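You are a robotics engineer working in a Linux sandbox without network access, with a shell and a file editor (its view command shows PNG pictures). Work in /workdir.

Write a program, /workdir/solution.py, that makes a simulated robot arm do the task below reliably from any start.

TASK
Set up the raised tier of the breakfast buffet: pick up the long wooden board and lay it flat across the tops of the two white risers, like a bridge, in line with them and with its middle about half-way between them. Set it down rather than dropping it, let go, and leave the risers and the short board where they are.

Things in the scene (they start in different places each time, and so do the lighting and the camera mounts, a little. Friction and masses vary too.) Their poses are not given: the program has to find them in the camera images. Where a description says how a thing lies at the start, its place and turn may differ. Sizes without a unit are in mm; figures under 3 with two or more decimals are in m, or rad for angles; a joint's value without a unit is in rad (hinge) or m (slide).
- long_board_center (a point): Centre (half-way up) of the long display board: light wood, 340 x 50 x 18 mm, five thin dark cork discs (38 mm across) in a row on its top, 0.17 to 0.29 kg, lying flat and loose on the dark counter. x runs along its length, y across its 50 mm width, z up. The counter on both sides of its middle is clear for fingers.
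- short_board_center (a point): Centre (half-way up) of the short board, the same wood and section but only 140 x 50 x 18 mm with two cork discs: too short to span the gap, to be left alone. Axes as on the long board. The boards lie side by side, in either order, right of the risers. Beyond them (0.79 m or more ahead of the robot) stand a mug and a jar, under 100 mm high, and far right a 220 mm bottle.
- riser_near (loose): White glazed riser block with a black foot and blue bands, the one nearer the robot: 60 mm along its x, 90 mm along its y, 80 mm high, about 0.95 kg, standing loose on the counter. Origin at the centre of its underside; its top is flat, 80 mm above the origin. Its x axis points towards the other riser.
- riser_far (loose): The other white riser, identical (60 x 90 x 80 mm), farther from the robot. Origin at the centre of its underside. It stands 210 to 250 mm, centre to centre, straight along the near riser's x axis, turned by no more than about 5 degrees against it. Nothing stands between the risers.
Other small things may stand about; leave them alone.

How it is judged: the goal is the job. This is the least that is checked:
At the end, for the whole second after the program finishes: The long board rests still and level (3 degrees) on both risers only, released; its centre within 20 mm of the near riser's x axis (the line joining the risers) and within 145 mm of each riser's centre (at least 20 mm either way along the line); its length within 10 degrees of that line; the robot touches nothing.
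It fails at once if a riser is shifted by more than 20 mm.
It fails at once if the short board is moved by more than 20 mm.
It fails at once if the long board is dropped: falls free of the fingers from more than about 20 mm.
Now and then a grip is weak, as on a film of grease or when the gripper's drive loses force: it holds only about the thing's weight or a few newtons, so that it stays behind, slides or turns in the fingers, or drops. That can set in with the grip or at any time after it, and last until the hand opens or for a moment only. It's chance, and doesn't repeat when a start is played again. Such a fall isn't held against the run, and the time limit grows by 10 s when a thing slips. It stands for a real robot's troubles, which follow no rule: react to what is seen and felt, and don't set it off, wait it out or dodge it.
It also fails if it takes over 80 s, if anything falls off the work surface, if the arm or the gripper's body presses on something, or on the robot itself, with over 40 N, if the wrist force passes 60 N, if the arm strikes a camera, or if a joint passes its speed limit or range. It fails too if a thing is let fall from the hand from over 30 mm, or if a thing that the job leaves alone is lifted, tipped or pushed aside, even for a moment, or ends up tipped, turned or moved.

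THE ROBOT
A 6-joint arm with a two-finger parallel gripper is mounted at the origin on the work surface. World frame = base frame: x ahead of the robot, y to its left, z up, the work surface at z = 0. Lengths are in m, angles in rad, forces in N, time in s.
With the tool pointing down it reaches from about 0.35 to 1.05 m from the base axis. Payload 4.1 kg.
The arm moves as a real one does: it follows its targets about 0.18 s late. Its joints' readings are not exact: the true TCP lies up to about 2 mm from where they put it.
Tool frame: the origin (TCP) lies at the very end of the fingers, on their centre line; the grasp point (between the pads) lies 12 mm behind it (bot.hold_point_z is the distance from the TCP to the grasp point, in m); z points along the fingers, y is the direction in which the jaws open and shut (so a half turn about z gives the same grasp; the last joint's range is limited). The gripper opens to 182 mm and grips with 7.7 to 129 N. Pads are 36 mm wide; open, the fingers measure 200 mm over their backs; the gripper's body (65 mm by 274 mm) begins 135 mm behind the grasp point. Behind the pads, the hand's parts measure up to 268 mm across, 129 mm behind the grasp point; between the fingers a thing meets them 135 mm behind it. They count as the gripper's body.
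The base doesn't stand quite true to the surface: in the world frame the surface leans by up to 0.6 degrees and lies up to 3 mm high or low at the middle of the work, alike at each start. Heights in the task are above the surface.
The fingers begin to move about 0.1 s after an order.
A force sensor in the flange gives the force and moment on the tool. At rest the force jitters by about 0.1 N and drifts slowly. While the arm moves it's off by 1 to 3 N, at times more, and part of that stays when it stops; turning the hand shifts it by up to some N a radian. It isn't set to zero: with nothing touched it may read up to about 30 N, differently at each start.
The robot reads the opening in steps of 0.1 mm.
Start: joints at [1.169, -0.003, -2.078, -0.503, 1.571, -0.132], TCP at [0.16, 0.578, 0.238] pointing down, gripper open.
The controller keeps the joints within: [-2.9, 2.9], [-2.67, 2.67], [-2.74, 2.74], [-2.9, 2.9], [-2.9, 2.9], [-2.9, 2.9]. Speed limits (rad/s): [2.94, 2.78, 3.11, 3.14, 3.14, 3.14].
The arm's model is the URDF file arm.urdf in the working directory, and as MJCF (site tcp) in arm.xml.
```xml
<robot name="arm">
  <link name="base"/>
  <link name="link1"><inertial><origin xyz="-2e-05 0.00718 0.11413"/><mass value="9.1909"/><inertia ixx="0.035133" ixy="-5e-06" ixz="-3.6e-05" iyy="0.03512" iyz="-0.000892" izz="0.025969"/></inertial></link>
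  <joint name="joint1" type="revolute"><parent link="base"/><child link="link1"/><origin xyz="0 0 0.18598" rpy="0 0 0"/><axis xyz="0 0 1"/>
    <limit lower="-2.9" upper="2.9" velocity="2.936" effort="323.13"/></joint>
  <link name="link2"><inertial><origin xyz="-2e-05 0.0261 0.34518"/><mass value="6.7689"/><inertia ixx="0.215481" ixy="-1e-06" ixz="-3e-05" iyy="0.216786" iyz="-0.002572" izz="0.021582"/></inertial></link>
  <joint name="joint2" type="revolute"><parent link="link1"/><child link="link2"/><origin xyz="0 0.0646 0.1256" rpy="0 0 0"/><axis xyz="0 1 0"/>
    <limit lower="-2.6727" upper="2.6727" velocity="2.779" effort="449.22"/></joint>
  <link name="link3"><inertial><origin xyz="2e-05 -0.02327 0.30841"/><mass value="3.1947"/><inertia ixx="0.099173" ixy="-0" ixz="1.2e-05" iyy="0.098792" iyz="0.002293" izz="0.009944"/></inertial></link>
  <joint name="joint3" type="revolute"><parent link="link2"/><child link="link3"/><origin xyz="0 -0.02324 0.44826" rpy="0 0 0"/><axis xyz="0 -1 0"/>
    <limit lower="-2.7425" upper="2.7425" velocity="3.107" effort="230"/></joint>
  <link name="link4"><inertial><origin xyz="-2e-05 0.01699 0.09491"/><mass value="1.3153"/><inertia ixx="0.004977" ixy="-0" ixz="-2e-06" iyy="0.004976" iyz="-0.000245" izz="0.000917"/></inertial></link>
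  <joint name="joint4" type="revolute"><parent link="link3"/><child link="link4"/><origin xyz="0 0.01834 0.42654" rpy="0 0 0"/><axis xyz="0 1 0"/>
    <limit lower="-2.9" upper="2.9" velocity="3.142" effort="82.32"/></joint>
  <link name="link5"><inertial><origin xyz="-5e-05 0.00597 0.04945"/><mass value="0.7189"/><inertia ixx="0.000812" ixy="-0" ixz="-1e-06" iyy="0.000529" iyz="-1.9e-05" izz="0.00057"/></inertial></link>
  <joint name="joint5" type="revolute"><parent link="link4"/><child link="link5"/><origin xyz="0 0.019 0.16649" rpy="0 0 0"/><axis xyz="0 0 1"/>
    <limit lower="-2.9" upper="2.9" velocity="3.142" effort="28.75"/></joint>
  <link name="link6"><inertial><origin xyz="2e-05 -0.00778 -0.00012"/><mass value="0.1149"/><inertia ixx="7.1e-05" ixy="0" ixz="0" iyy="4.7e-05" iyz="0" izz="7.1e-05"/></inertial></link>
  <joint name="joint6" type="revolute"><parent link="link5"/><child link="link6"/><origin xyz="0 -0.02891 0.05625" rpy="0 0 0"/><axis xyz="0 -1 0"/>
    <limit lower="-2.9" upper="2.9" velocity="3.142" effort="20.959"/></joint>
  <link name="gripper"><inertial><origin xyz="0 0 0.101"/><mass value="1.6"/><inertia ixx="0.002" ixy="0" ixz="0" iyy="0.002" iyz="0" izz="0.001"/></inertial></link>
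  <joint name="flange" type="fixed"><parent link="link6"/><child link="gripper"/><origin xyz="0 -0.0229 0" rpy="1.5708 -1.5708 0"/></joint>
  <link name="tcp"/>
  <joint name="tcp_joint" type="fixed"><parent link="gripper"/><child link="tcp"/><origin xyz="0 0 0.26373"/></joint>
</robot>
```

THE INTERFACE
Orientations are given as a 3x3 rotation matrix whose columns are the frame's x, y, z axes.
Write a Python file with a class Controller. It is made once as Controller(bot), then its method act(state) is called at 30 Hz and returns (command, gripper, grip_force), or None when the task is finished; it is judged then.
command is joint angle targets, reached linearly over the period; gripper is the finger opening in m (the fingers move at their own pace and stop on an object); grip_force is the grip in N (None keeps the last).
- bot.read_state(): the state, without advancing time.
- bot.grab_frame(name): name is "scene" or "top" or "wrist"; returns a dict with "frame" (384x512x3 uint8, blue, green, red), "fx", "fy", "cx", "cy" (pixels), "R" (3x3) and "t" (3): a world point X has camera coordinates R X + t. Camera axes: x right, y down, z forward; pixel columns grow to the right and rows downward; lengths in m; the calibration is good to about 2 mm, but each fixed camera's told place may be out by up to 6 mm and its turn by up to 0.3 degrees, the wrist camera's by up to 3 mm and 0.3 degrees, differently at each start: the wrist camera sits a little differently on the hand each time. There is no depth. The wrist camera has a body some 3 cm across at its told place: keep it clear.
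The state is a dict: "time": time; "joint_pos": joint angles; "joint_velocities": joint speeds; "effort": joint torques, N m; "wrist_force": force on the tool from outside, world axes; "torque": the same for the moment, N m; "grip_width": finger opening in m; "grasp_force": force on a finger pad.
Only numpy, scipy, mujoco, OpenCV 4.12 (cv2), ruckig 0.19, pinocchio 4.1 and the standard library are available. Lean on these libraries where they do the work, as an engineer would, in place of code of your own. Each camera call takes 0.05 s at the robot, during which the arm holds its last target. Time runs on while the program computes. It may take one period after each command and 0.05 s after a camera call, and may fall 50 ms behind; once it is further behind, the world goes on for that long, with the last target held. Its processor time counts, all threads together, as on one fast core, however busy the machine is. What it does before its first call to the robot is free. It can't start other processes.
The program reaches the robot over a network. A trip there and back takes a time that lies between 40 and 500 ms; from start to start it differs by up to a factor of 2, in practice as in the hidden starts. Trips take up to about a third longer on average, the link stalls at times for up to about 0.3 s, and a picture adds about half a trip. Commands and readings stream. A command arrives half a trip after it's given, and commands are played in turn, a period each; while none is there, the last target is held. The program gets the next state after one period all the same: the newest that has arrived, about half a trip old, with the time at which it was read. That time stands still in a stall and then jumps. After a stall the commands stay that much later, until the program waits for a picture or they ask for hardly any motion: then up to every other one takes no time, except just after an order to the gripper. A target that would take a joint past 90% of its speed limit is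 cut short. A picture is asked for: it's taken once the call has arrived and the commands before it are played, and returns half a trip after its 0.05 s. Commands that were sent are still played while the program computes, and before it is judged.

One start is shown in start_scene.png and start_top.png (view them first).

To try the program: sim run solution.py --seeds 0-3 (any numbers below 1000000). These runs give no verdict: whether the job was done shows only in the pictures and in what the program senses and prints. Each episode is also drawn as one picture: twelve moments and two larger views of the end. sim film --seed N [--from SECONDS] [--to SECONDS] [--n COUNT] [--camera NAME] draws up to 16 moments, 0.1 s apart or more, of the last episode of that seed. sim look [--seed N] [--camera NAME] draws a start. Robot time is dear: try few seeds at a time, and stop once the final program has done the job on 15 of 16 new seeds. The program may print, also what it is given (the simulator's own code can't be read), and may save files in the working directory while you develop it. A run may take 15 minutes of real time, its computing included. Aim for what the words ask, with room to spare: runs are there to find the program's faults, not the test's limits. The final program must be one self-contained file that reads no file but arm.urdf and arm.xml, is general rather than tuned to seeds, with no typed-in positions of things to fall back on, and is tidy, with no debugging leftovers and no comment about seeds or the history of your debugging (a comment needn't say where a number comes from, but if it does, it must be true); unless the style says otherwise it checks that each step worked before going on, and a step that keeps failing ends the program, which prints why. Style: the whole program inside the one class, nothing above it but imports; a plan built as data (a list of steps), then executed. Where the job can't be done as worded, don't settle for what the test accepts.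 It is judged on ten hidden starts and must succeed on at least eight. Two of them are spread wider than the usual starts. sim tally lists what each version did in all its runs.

View /workdir/start_scene.png

View /workdir/start_top.png

```bash
cd /workdir; ls -la; cat arm.xml; sim --help; nproc
```

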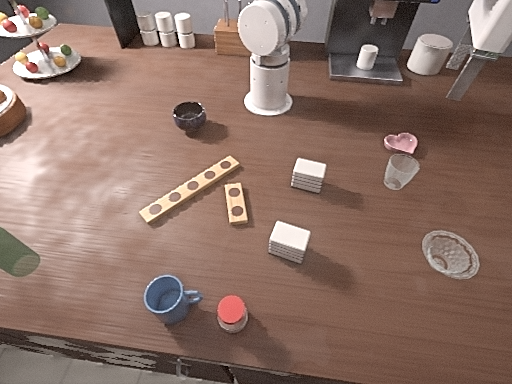

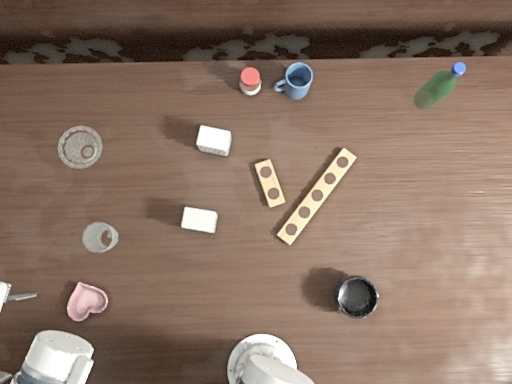

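```text
total 572
drwxr-xr-x  3 agent agent   4096 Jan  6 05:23 .
drwxr-xr-x 23 root  root    4096 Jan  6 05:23 ..
-rw-r--r--  1 agent agent   3058 Jan  1  1970 arm.urdf
-rw-r--r--  1 agent agent   2097 Jan  1  1970 arm.xml
drwxr-xr-x  2 agent agent   4096 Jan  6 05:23 pics
-rw-r--r--  1 agent agent 305877 Jan  1  1970 start_scene.png
-rw-r--r--  1 agent agent 257581 Jan  1  1970 start_top.png
<mujoco model="arm">
  <compiler angle="radian" eulerseq="XYZ"/>
  <worldbody>
    <body name="link1" pos="0 0 0.18598" euler="0 0 0">
      <joint name="joint1" axis="0 0 1" range="-2.9 2.9" armature="11.9"/>
      <inertial pos="-2e-05 0.00718 0.11413" mass="9.1909" fullinertia="0.035133 0.03512 0.025969 -5e-06 -3.6e-05 -0.000892"/>
      <body name="link2" pos="0 0.0646 0.1256" euler="0 0 0">
        <joint name="joint2" axis="0 1 0" range="-2.6727 2.6727" armature="20.3"/>
        <inertial pos="-2e-05 0.0261 0.34518" mass="6.7689" fullinertia="0.215481 0.216786 0.021582 -1e-06 -3e-05 -0.002572"/>
        <body name="link3" pos="0 -0.02324 0.44826" euler="0 0 0">
          <joint name="joint3" axis="0 -1 0" range="-2.7425 2.7425" armature="6.98"/>
          <inertial pos="2e-05 -0.02327 0.30841" mass="3.1947" fullinertia="0.099173 0.098792 0.009944 -0 1.2e-05 0.002293"/>
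          <body name="link4" pos="0 0.01834 0.42654" euler="0 0 0">
            <joint name="joint4" axis="0 1 0" range="-2.9 2.9" armature="0.504"/>
            <inertial pos="-2e-05 0.01699 0.09491" mass="1.3153" fullinertia="0.004977 0.004976 0.000917 -0 -2e-06 -0.000245"/>
            <body name="link5" pos="0 0.019 0.16649" euler="0 0 0">
              <joint name="joint5" axis="0 0 1" range="-2.9 2.9" armature="0.152"/>
              <inertial pos="-5e-05 0.00597 0.04945" mass="0.7189" fullinertia="0.000812 0.000529 0.00057 -0 -1e-06 -1.9e-05"/>
              <body name="link6" pos="0 -0.02891 0.05625" euler="0 0 0">
                <joint name="joint6" axis="0 -1 0" range="-2.9 2.9" armature="0.114"/>
                <inertial pos="2e-05 -0.00778 -0.00012" mass="0.1149" fullinertia="7.1e-05 4.7e-05 7.1e-05 0 0 0"/>
                <body name="gripper" pos="0 -0.0229 0" euler="1.5708 -1.5708 0">
                  <inertial pos="0 0 0.101" mass="1.6" diaginertia="0.002 0.002 0.001"/>
                  <site name="tcp" pos="0 0 0.26373"/>
                </body>
              </body>
            </body>
          </body>
        </body>
      </body>
    </body>
  </worldbody>
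</mujoco>usage: sim [-h] {run,look,film,tally} ...

positional arguments:
  {run,look,film,tally}

options:
  -h, --help            show this help message and exit
4
```

```bash
cd /workdir; sim run --help; sim look --help; sim film --help; ls pics; for s in 1 2 3; do sim look --seed $s --camera top; done; sim look --seed 1 --camera wrist; python3 -c "import mujoco,scipy;print(mujoco.__version__,scipy.__version__)"
```

```text
usage: sim run [-h] [--seeds SEEDS] [--film] program

positional arguments:
  program

options:
  -h, --help     show this help message and exit
  --seeds SEEDS
  --film
usage: sim look [-h] [--seed SEED] [--camera CAMERA]

options:
  -h, --help       show this help message and exit
  --seed SEED
  --camera CAMERA
usage: sim film [-h] [--seed SEED] [--from START] [--to STOP] [--n N]
                [--camera CAMERA]

options:
  -h, --help       show this help message and exit
  --seed SEED
  --from START
  --to STOP
  --n N
  --camera CAMERA
picture: /workdir/pics/look_1.png
picture: /workdir/pics/look_2.png
picture: /workdir/pics/look_3.png
picture: /workdir/pics/look_4.png
3.10.0 1.16.1
```

```bash
cd /workdir; for s in 4 5 6 7 8 9 10 11 12; do sim look --seed $s --camera top; done; python3 -c "
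import cv2,numpy as np
ims=[cv2.imread(f'pics/look_{i}.png') for i in range(1,14)]
print([i.shape for i in ims])
ims=[cv2.resize(i,(512,384)) for i in ims]
t=ims[:3]+ims[4:]
cv2.imwrite('m.png',np.vstack([np.hstack(t[i:i+3]) for i in range(0,12,3)]))"
```

View /workdir/m.png

View /workdir/pics/look_4.png

```text
picture: /workdir/pics/look_5.png
picture: /workdir/pics/look_6.png
picture: /workdir/pics/look_7.png
picture: /workdir/pics/look_8.png
picture: /workdir/pics/look_9.png
picture: /workdir/pics/look_10.png
picture: /workdir/pics/look_11.png
picture: /workdir/pics/look_12.png
picture: /workdir/pics/look_13.png
[(384, 512, 3), (384, 512, 3), (384, 512, 3), (384, 512, 3), (384, 512, 3), (384, 512, 3), (384, 512, 3), (384, 512, 3), (384, 512, 3), (384, 512, 3), (384, 512, 3), (384, 512, 3), (384, 512, 3)]
```

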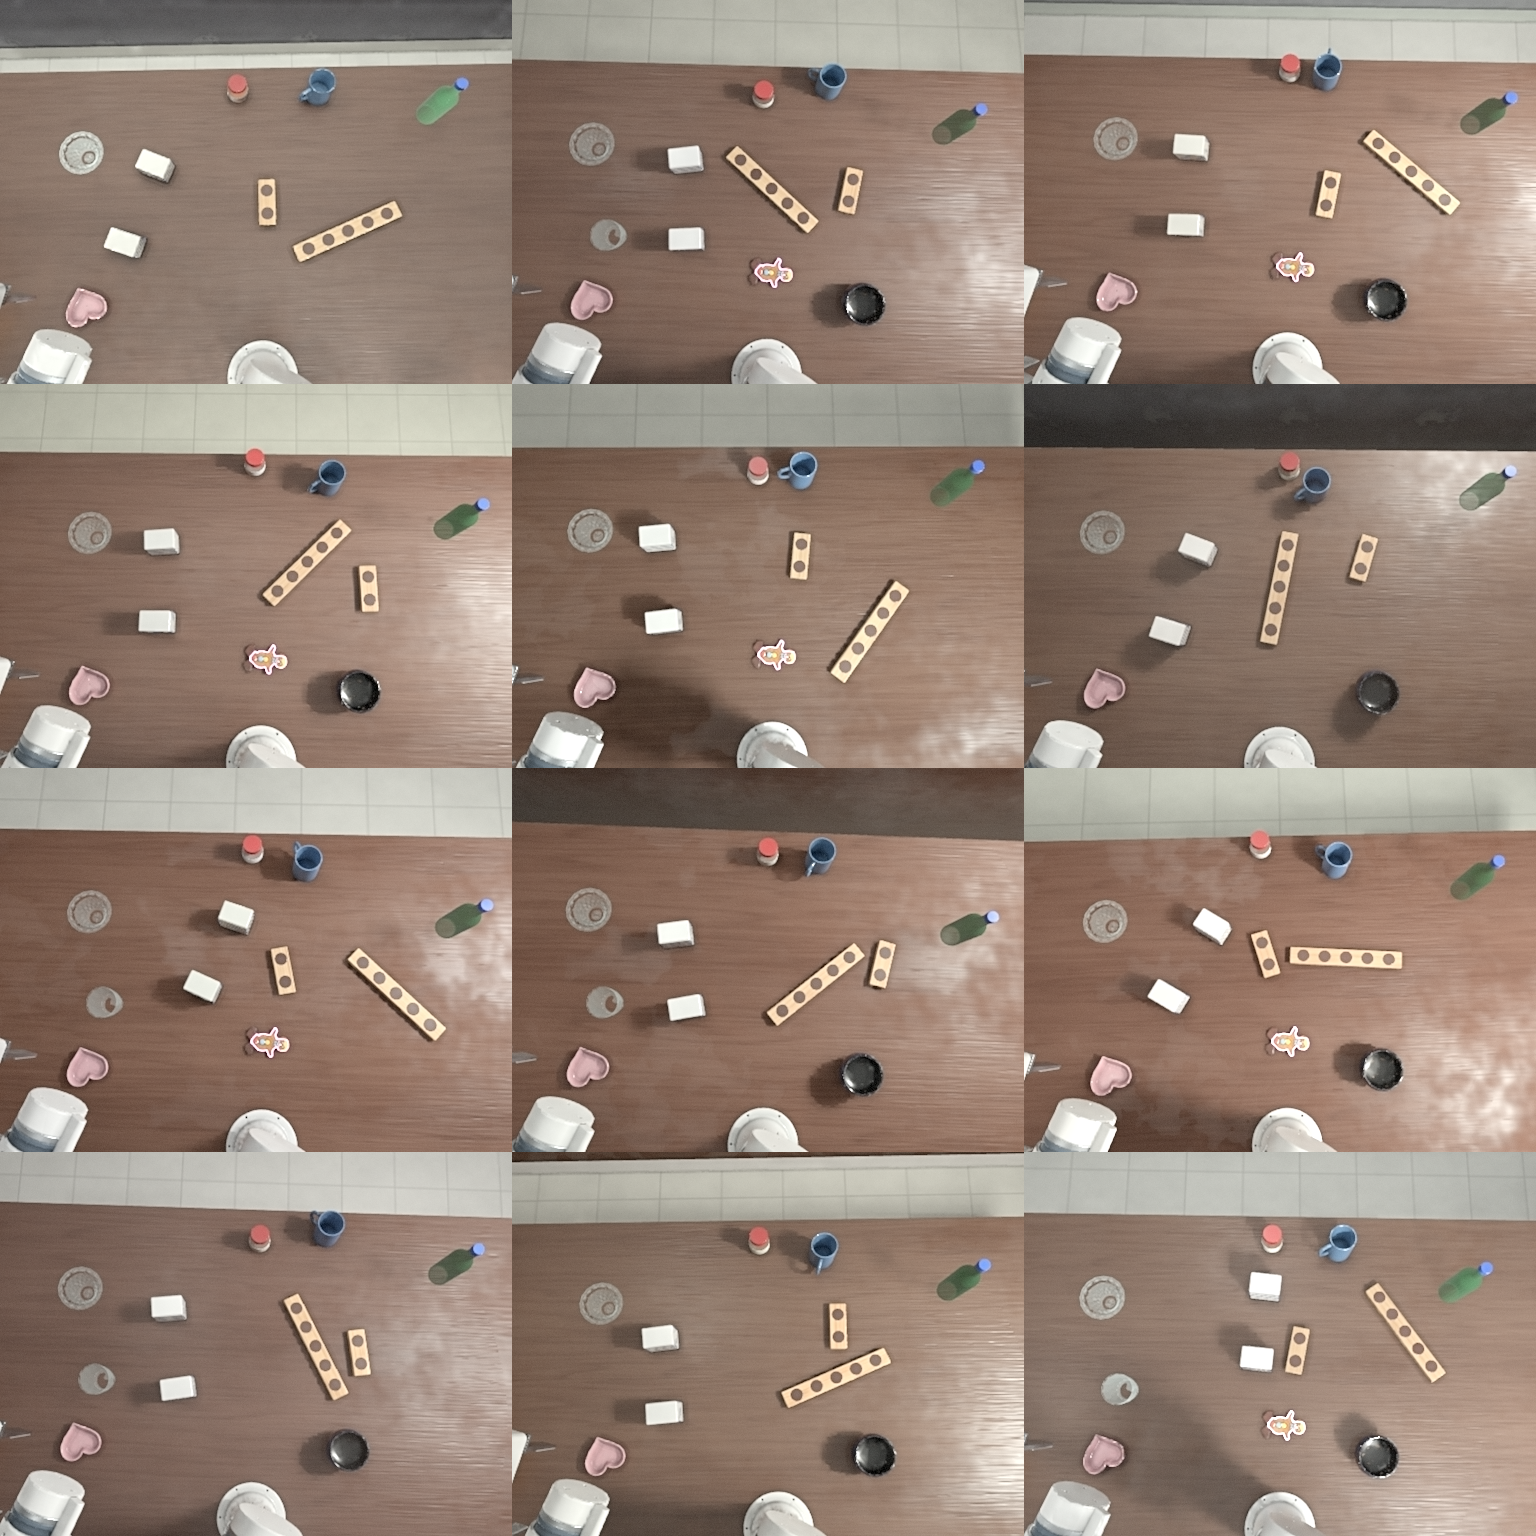

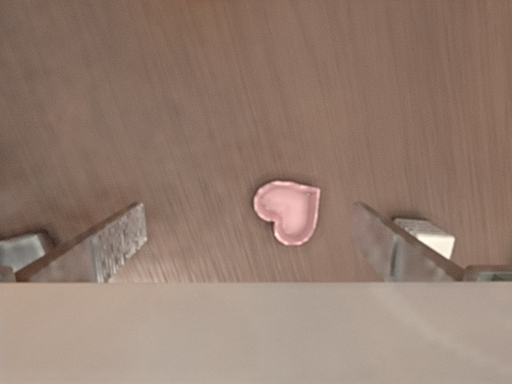

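```bash
cd /workdir; mkdir -p d; cat > probe.py <<'E'
import numpy as np, pickle, time, os
class Controller:
    def __init__(s,bot):
        s.bot=bot; s.n=0
    def act(s,st):
        s.n+=1
        if s.n==1:
            s.q=np.array(st['joint_pos']); print(st, s.bot.hold_point_z)
            fr={}
            for c in ['top','scene','wrist']:
                fr[c]=s.bot.grab_frame(c); print(c,s.bot.read_state()['time'],{k:np.round(v,3).tolist() for k,v in fr[c].items() if k!='frame'}, -fr[c]['R'].T@fr[c]['t'])
            fr['st']=st
            pickle.dump(fr,open('d/p%d.pkl'%(time.time_ns()),'wb'))
        print(round(st['time'],3),end=' ')
        if s.n>5: return None
        return s.q,0.182,None
E
sim run probe.py --seeds 0-5; ls d
```

```text
seed 0: ran (3.89 s)
  peaks (forces smoothed over 0.04 s; joint_speed as a share of its limit): {'wrist_N': 0.03, 'joint_speed': 0.0}
  printed:
    {'time': 0.0, 'joint_pos': array([ 1.16947567, -0.0029665 , -2.07830568, -0.50315421,  1.57080164,
           -0.13156757]), 'joint_velocities': array([ 0.00108325, -0.00062129, -0.00218154, -0.00177189, -0.00214198,
           -0.00021099]), 'effort': array([-7.12425703e-02, -2.87225014e+01,  2.86077368e+01, -6.45705502e+00,
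           -1.00747406e-02,  4.80586231e-03]), 'wrist_force': array([  3.96817942,   7.14225987, -11.93237308]), 'torque': array([ 0.1855808 , -0.23517444, -0.07820431]), 'grasp_force': 0.0, 'grip_width': 0.18213900000000002} 0.0115
    top 0.5083 {'fx': 393.257, 'fy': 393.257, 'cx': 249.907, 'cy': 198.007, 'R': [[-0.007, -1.0, -0.001], [-0.987, 0.007, -0.159], [0.159, -0.0, -0.987]], 't': [0.022, 0.509, 1.102]} [0.32768681 0.01888656 1.16900132]
    scene 1.2417 {'fx': 281.312, 'fy': 281.312, 'cx': 260.935, 'cy': 188.312, 'R': [[-0.108, 0.994, 0.009], [0.783, 0.091, -0.616], [-0.613, -0.059, -0.788]], 't': [0.02, -0.369, 1.175]} [1.01147211 0.0835639  0.69799677]
    wrist 1.9667 {'fx': 289.58, 'fy': 289.58, 'cx': 256.707, 'cy': 190.134, 'R': [[0.963, -0.268, -0.001], [-0.261, -0.936, 0.235], [-0.064, -0.226, -0.972]], 't': [-0.004, 0.551, 0.628]} [0.18769844 0.65691412 0.48069392]
    0.0 2.0 2.033 2.067 2.1 2.133 
seed 1: ran (3.8 s)
  peaks (forces smoothed over 0.04 s; joint_speed as a share of its limit): {'wrist_N': 0.03, 'joint_speed': 0.0}
  printed:
    {'time': 0.0, 'joint_pos': array([ 1.16950696, -0.00293783, -2.07834931, -0.50318536,  1.57081048,
           -0.13148481]), 'joint_velocities': array([-0.00047016,  0.00047376, -0.00185022, -0.00093046,  0.0021807 ,
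            0.00174907]), 'effort': array([-6.87447533e-02, -2.87376057e+01,  2.86134377e+01, -6.45534444e+00,
            2.65357895e-03,  1.09248308e-02]), 'wrist_force': array([ 0.92972316, -7.15442436, -3.08624569]), 'torque': array([-0.07275133,  0.02766793, -0.07310078]), 'grasp_force': 0.0, 'grip_width': 0.18213900000000002} 0.0115
    top 0.4917 {'fx': 393.257, 'fy': 393.257, 'cx': 249.907, 'cy': 198.007, 'R': [[-0.02, -1.0, -0.007], [-0.986, 0.021, -0.167], [0.167, 0.004, -0.986]], 't': [0.044, 0.504, 1.121]} [0.3102299  0.02939893 1.19013149]
    scene 1.1917 {'fx': 281.312, 'fy': 281.312, 'cx': 260.935, 'cy': 188.312, 'R': [[-0.049, 0.999, 0.01], [0.772, 0.044, -0.635], [-0.634, -0.023, -0.773]], 't': [-0.02, -0.367, 1.154]} [1.0141761  0.06225971 0.65955486]
    wrist 1.9 {'fx': 289.58, 'fy': 289.58, 'cx': 256.707, 'cy': 190.134, 'R': [[0.963, -0.268, -0.001], [-0.261, -0.936, 0.235], [-0.064, -0.226, -0.972]], 't': [-0.004, 0.551, 0.628]} [0.1876966  0.65691488 0.48069249]
    0.0 1.933 1.967 2.0 2.033 2.067 
seed 2: ran (3.23 s)
  peaks (forces smoothed over 0.04 s; joint_speed as a share of its limit): {'wrist_N': 0.03, 'joint_speed': 0.0}
  printed:
    {'time': 0.0, 'joint_pos': array([ 1.16954907, -0.00293676, -2.07832919, -0.50315713,  1.57077644,
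           -0.13145971]), 'joint_velocities': array([-7.50294167e-04, -9.28761488e-04,  1.49653292e-03, -2.64733121e-05,
            1.09222858e-03, -1.86275701e-03]), 'effort': array([-7.12011914e-02, -2.87477590e+01,  2.86072866e+01, -6.45728464e+00,
           -9.02957482e-03, -8.09865315e-03]), 'wrist_force': array([ -0.30102284,  -2.44221887, -10.33198678]), 'torque': array([ 0.07588361,  0.14666082, -0.03573136]), 'grasp_force': 0.0, 'grip_width': 0.18213900000000002} 0.0115
    top 0.375 {'fx': 393.257, 'fy': 393.257, 'cx': 249.907, 'cy': 198.007, 'R': [[0.014, -1.0, 0.024], [-0.987, -0.018, -0.162], [0.163, -0.022, -0.986]], 't': [0.012, 0.512, 1.128]} [0.32167169 0.04633906 1.19546262]
    scene 0.9083 {'fx': 281.312, 'fy': 281.312, 'cx': 260.935, 'cy': 188.312, 'R': [[-0.12, 0.993, -0.01], [0.775, 0.088, -0.626], [-0.62, -0.083, -0.78]], 't': [0.042, -0.379, 1.18]} [1.03074727 0.08976146 0.68373872]
    wrist 1.4417 {'fx': 289.58, 'fy': 289.58, 'cx': 256.707, 'cy': 190.134, 'R': [[0.963, -0.268, -0.001], [-0.261, -0.936, 0.235], [-0.064, -0.226, -0.972]], 't': [-0.004, 0.551, 0.628]} [0.18769757 0.65691507 0.48069262]
    0.0 1.475 1.508 1.542 1.575 1.608 
seed 3: ran (4.11 s)
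  peaks (forces smoothed over 0.04 s; joint_speed as a share of its limit): {'wrist_N': 0.03, 'joint_speed': 0.0}
  printed:
    {'time': 0.0, 'joint_pos': array([ 1.16951872, -0.00294239, -2.07836044, -0.50316069,  1.57085259,
           -0.13150129]), 'joint_velocities': array([-0.00112024,  0.00120015,  0.00031387,  0.00042069, -0.00071269,
           -0.00133523]), 'effort': array([-8.08417486e-02, -2.87648175e+01,  2.86046917e+01, -6.44436208e+00,
           -3.59414288e-03, -1.45333637e-03]), 'wrist_force': array([3.4762283 , 0.22128307, 0.78415196]), 'torque': array([ 0.00226012, -0.04651953, -0.01970864]), 'grasp_force': 0.0, 'grip_width': 0.18213900000000002} 0.0115
    top 0.55 {'fx': 393.257, 'fy': 393.257, 'cx': 249.907, 'cy': 198.007, 'R': [[0.023, -1.0, -0.01], [-0.991, -0.022, -0.133], [0.133, 0.013, -0.991]], 't': [0.034, 0.491, 1.141]} [0.33470343 0.02953832 1.19629468]
    scene 1.35 {'fx': 281.312, 'fy': 281.312, 'cx': 260.935, 'cy': 188.312, 'R': [[-0.098, 0.995, -0.002], [0.779, 0.075, -0.623], [-0.62, -0.063, -0.782]], 't': [0.029, -0.381, 1.179]} [1.02997402 0.07431715 0.68497136]
    wrist 2.1417 {'fx': 289.58, 'fy': 289.58, 'cx': 256.707, 'cy': 190.134, 'R': [[0.963, -0.268, -0.001], [-0.261, -0.936, 0.235], [-0.064, -0.226, -0.972]], 't': [-0.004, 0.551, 0.628]} [0.18769856 0.6569149  0.48069292]
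    0.0 2.175 2.208 2.242 2.275 2.308 
seed 4: ran (4.12 s)
  peaks (forces smoothed over 0.04 s; joint_speed as a share of its limit): {'wrist_N': 0.03, 'joint_speed': 0.0}
  printed:
    {'time': 0.0, 'joint_pos': array([ 1.16951433, -0.00293651, -2.07833802, -0.5031356 ,  1.570817  ,
           -0.13150343]), 'joint_velocities': array([-0.00028557,  0.00060971, -0.00057092, -0.00183968, -0.00130573,
            0.00032336]), 'effort': array([-7.32099667e-02, -2.87566961e+01,  2.86046401e+01, -6.45271686e+00,
           -1.93306670e-02, -6.10467837e-03]), 'wrist_force': array([-8.91835274, -0.95992574, -2.57465178]), 'torque': array([ 7.66999884e-05,  2.79281186e-01, -9.15362352e-02]), 'grasp_force': 0.0, 'grip_width': 0.18213900000000002} 0.0115
    top 0.55 {'fx': 393.257, 'fy': 393.257, 'cx': 249.907, 'cy': 198.007, 'R': [[0.012, -1.0, -0.017], [-0.986, -0.009, -0.169], [0.169, 0.018, -0.985]], 't': [0.032, 0.509, 1.123]} [0.31129382 0.01628641 1.1934805 ]
    scene 1.35 {'fx': 281.312, 'fy': 281.312, 'cx': 260.935, 'cy': 188.312, 'R': [[-0.088, 0.996, -0.003], [0.76, 0.065, -0.647], [-0.644, -0.059, -0.762]], 't': [-0.007, -0.344, 1.19]} [1.02754461 0.09940095 0.68468893]
    wrist 2.15 {'fx': 289.58, 'fy': 289.58, 'cx': 256.707, 'cy': 190.134, 'R': [[0.963, -0.268, -0.001], [-0.261, -0.936, 0.235], [-0.064, -0.226, -0.972]], 't': [-0.004, 0.551, 0.628]} [0.1876953  0.65691488 0.48069234]
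    0.0 2.183 2.217 2.25 2.283 2.317 
seed 5: ran (3.16 s)
  peaks (forces smoothed over 0.04 s; joint_speed as a share of its limit): {'wrist_N': 0.03, 'joint_speed': 0.0}
  printed:
    {'time': 0.0, 'joint_pos': array([ 1.16952108, -0.00296969, -2.07834616, -0.5032084 ,  1.57082295,
           -0.13154274]), 'joint_velocities': array([ 0.00057034,  0.00244854, -0.00102713, -0.00284193,  0.00042342,
           -0.00024631]), 'effort': array([-7.20706262e-02, -2.87778070e+01,  2.85931031e+01, -6.44740791e+00,
           -2.24221592e-02,  5.56103055e-03]), 'wrist_force': array([ 1.43280111, -8.32738034, -1.7011457 ]), 'torque': array([-0.4961144 , -0.15636427,  0.33850325]), 'grasp_force': 0.0, 'grip_width': 0.18213900000000002} 0.0115
    top 0.3583 {'fx': 393.257, 'fy': 393.257, 'cx': 249.907, 'cy': 198.007, 'R': [[-0.016, -1.0, 0.014], [-0.988, 0.014, -0.155], [0.155, -0.016, -0.988]], 't': [0.03, 0.498, 1.118]} [0.32016239 0.04126751 1.18120389]
    scene 0.875 {'fx': 281.312, 'fy': 281.312, 'cx': 260.935, 'cy': 188.312, 'R': [[-0.111, 0.994, 0.016], [0.779, 0.097, -0.62], [-0.617, -0.056, -0.785]], 't': [0.031, -0.376, 1.169]} [1.01777083 0.07139943 0.68382099]
    wrist 1.3833 {'fx': 289.58, 'fy': 289.58, 'cx': 256.707, 'cy': 190.134, 'R': [[0.963, -0.268, -0.001], [-0.261, -0.936, 0.235], [-0.064, -0.226, -0.972]], 't': [-0.004, 0.551, 0.628]} [0.18769895 0.65691473 0.48069339]
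    0.0 1.417 1.45 1.483 1.517 1.55 
seed 0 drawn, picture: /workdir/pics/film_6_0.png
seed 1 drawn, picture: /workdir/pics/film_6_1.png
seed 2 drawn, picture: /workdir/pics/film_6_2.png
seed 3 drawn, picture: /workdir/pics/film_6_3.png
seed 4 drawn, picture: /workdir/pics/film_6_4.png
seed 5 drawn, picture: /workdir/pics/film_6_5.png
6 run
p1799213188522943540.pkl
p1799213189090638072.pkl
p1799213189131317841.pkl
p1799213189972844537.pkl
p1799213194232459332.pkl
p1799213194440426905.pkl
```

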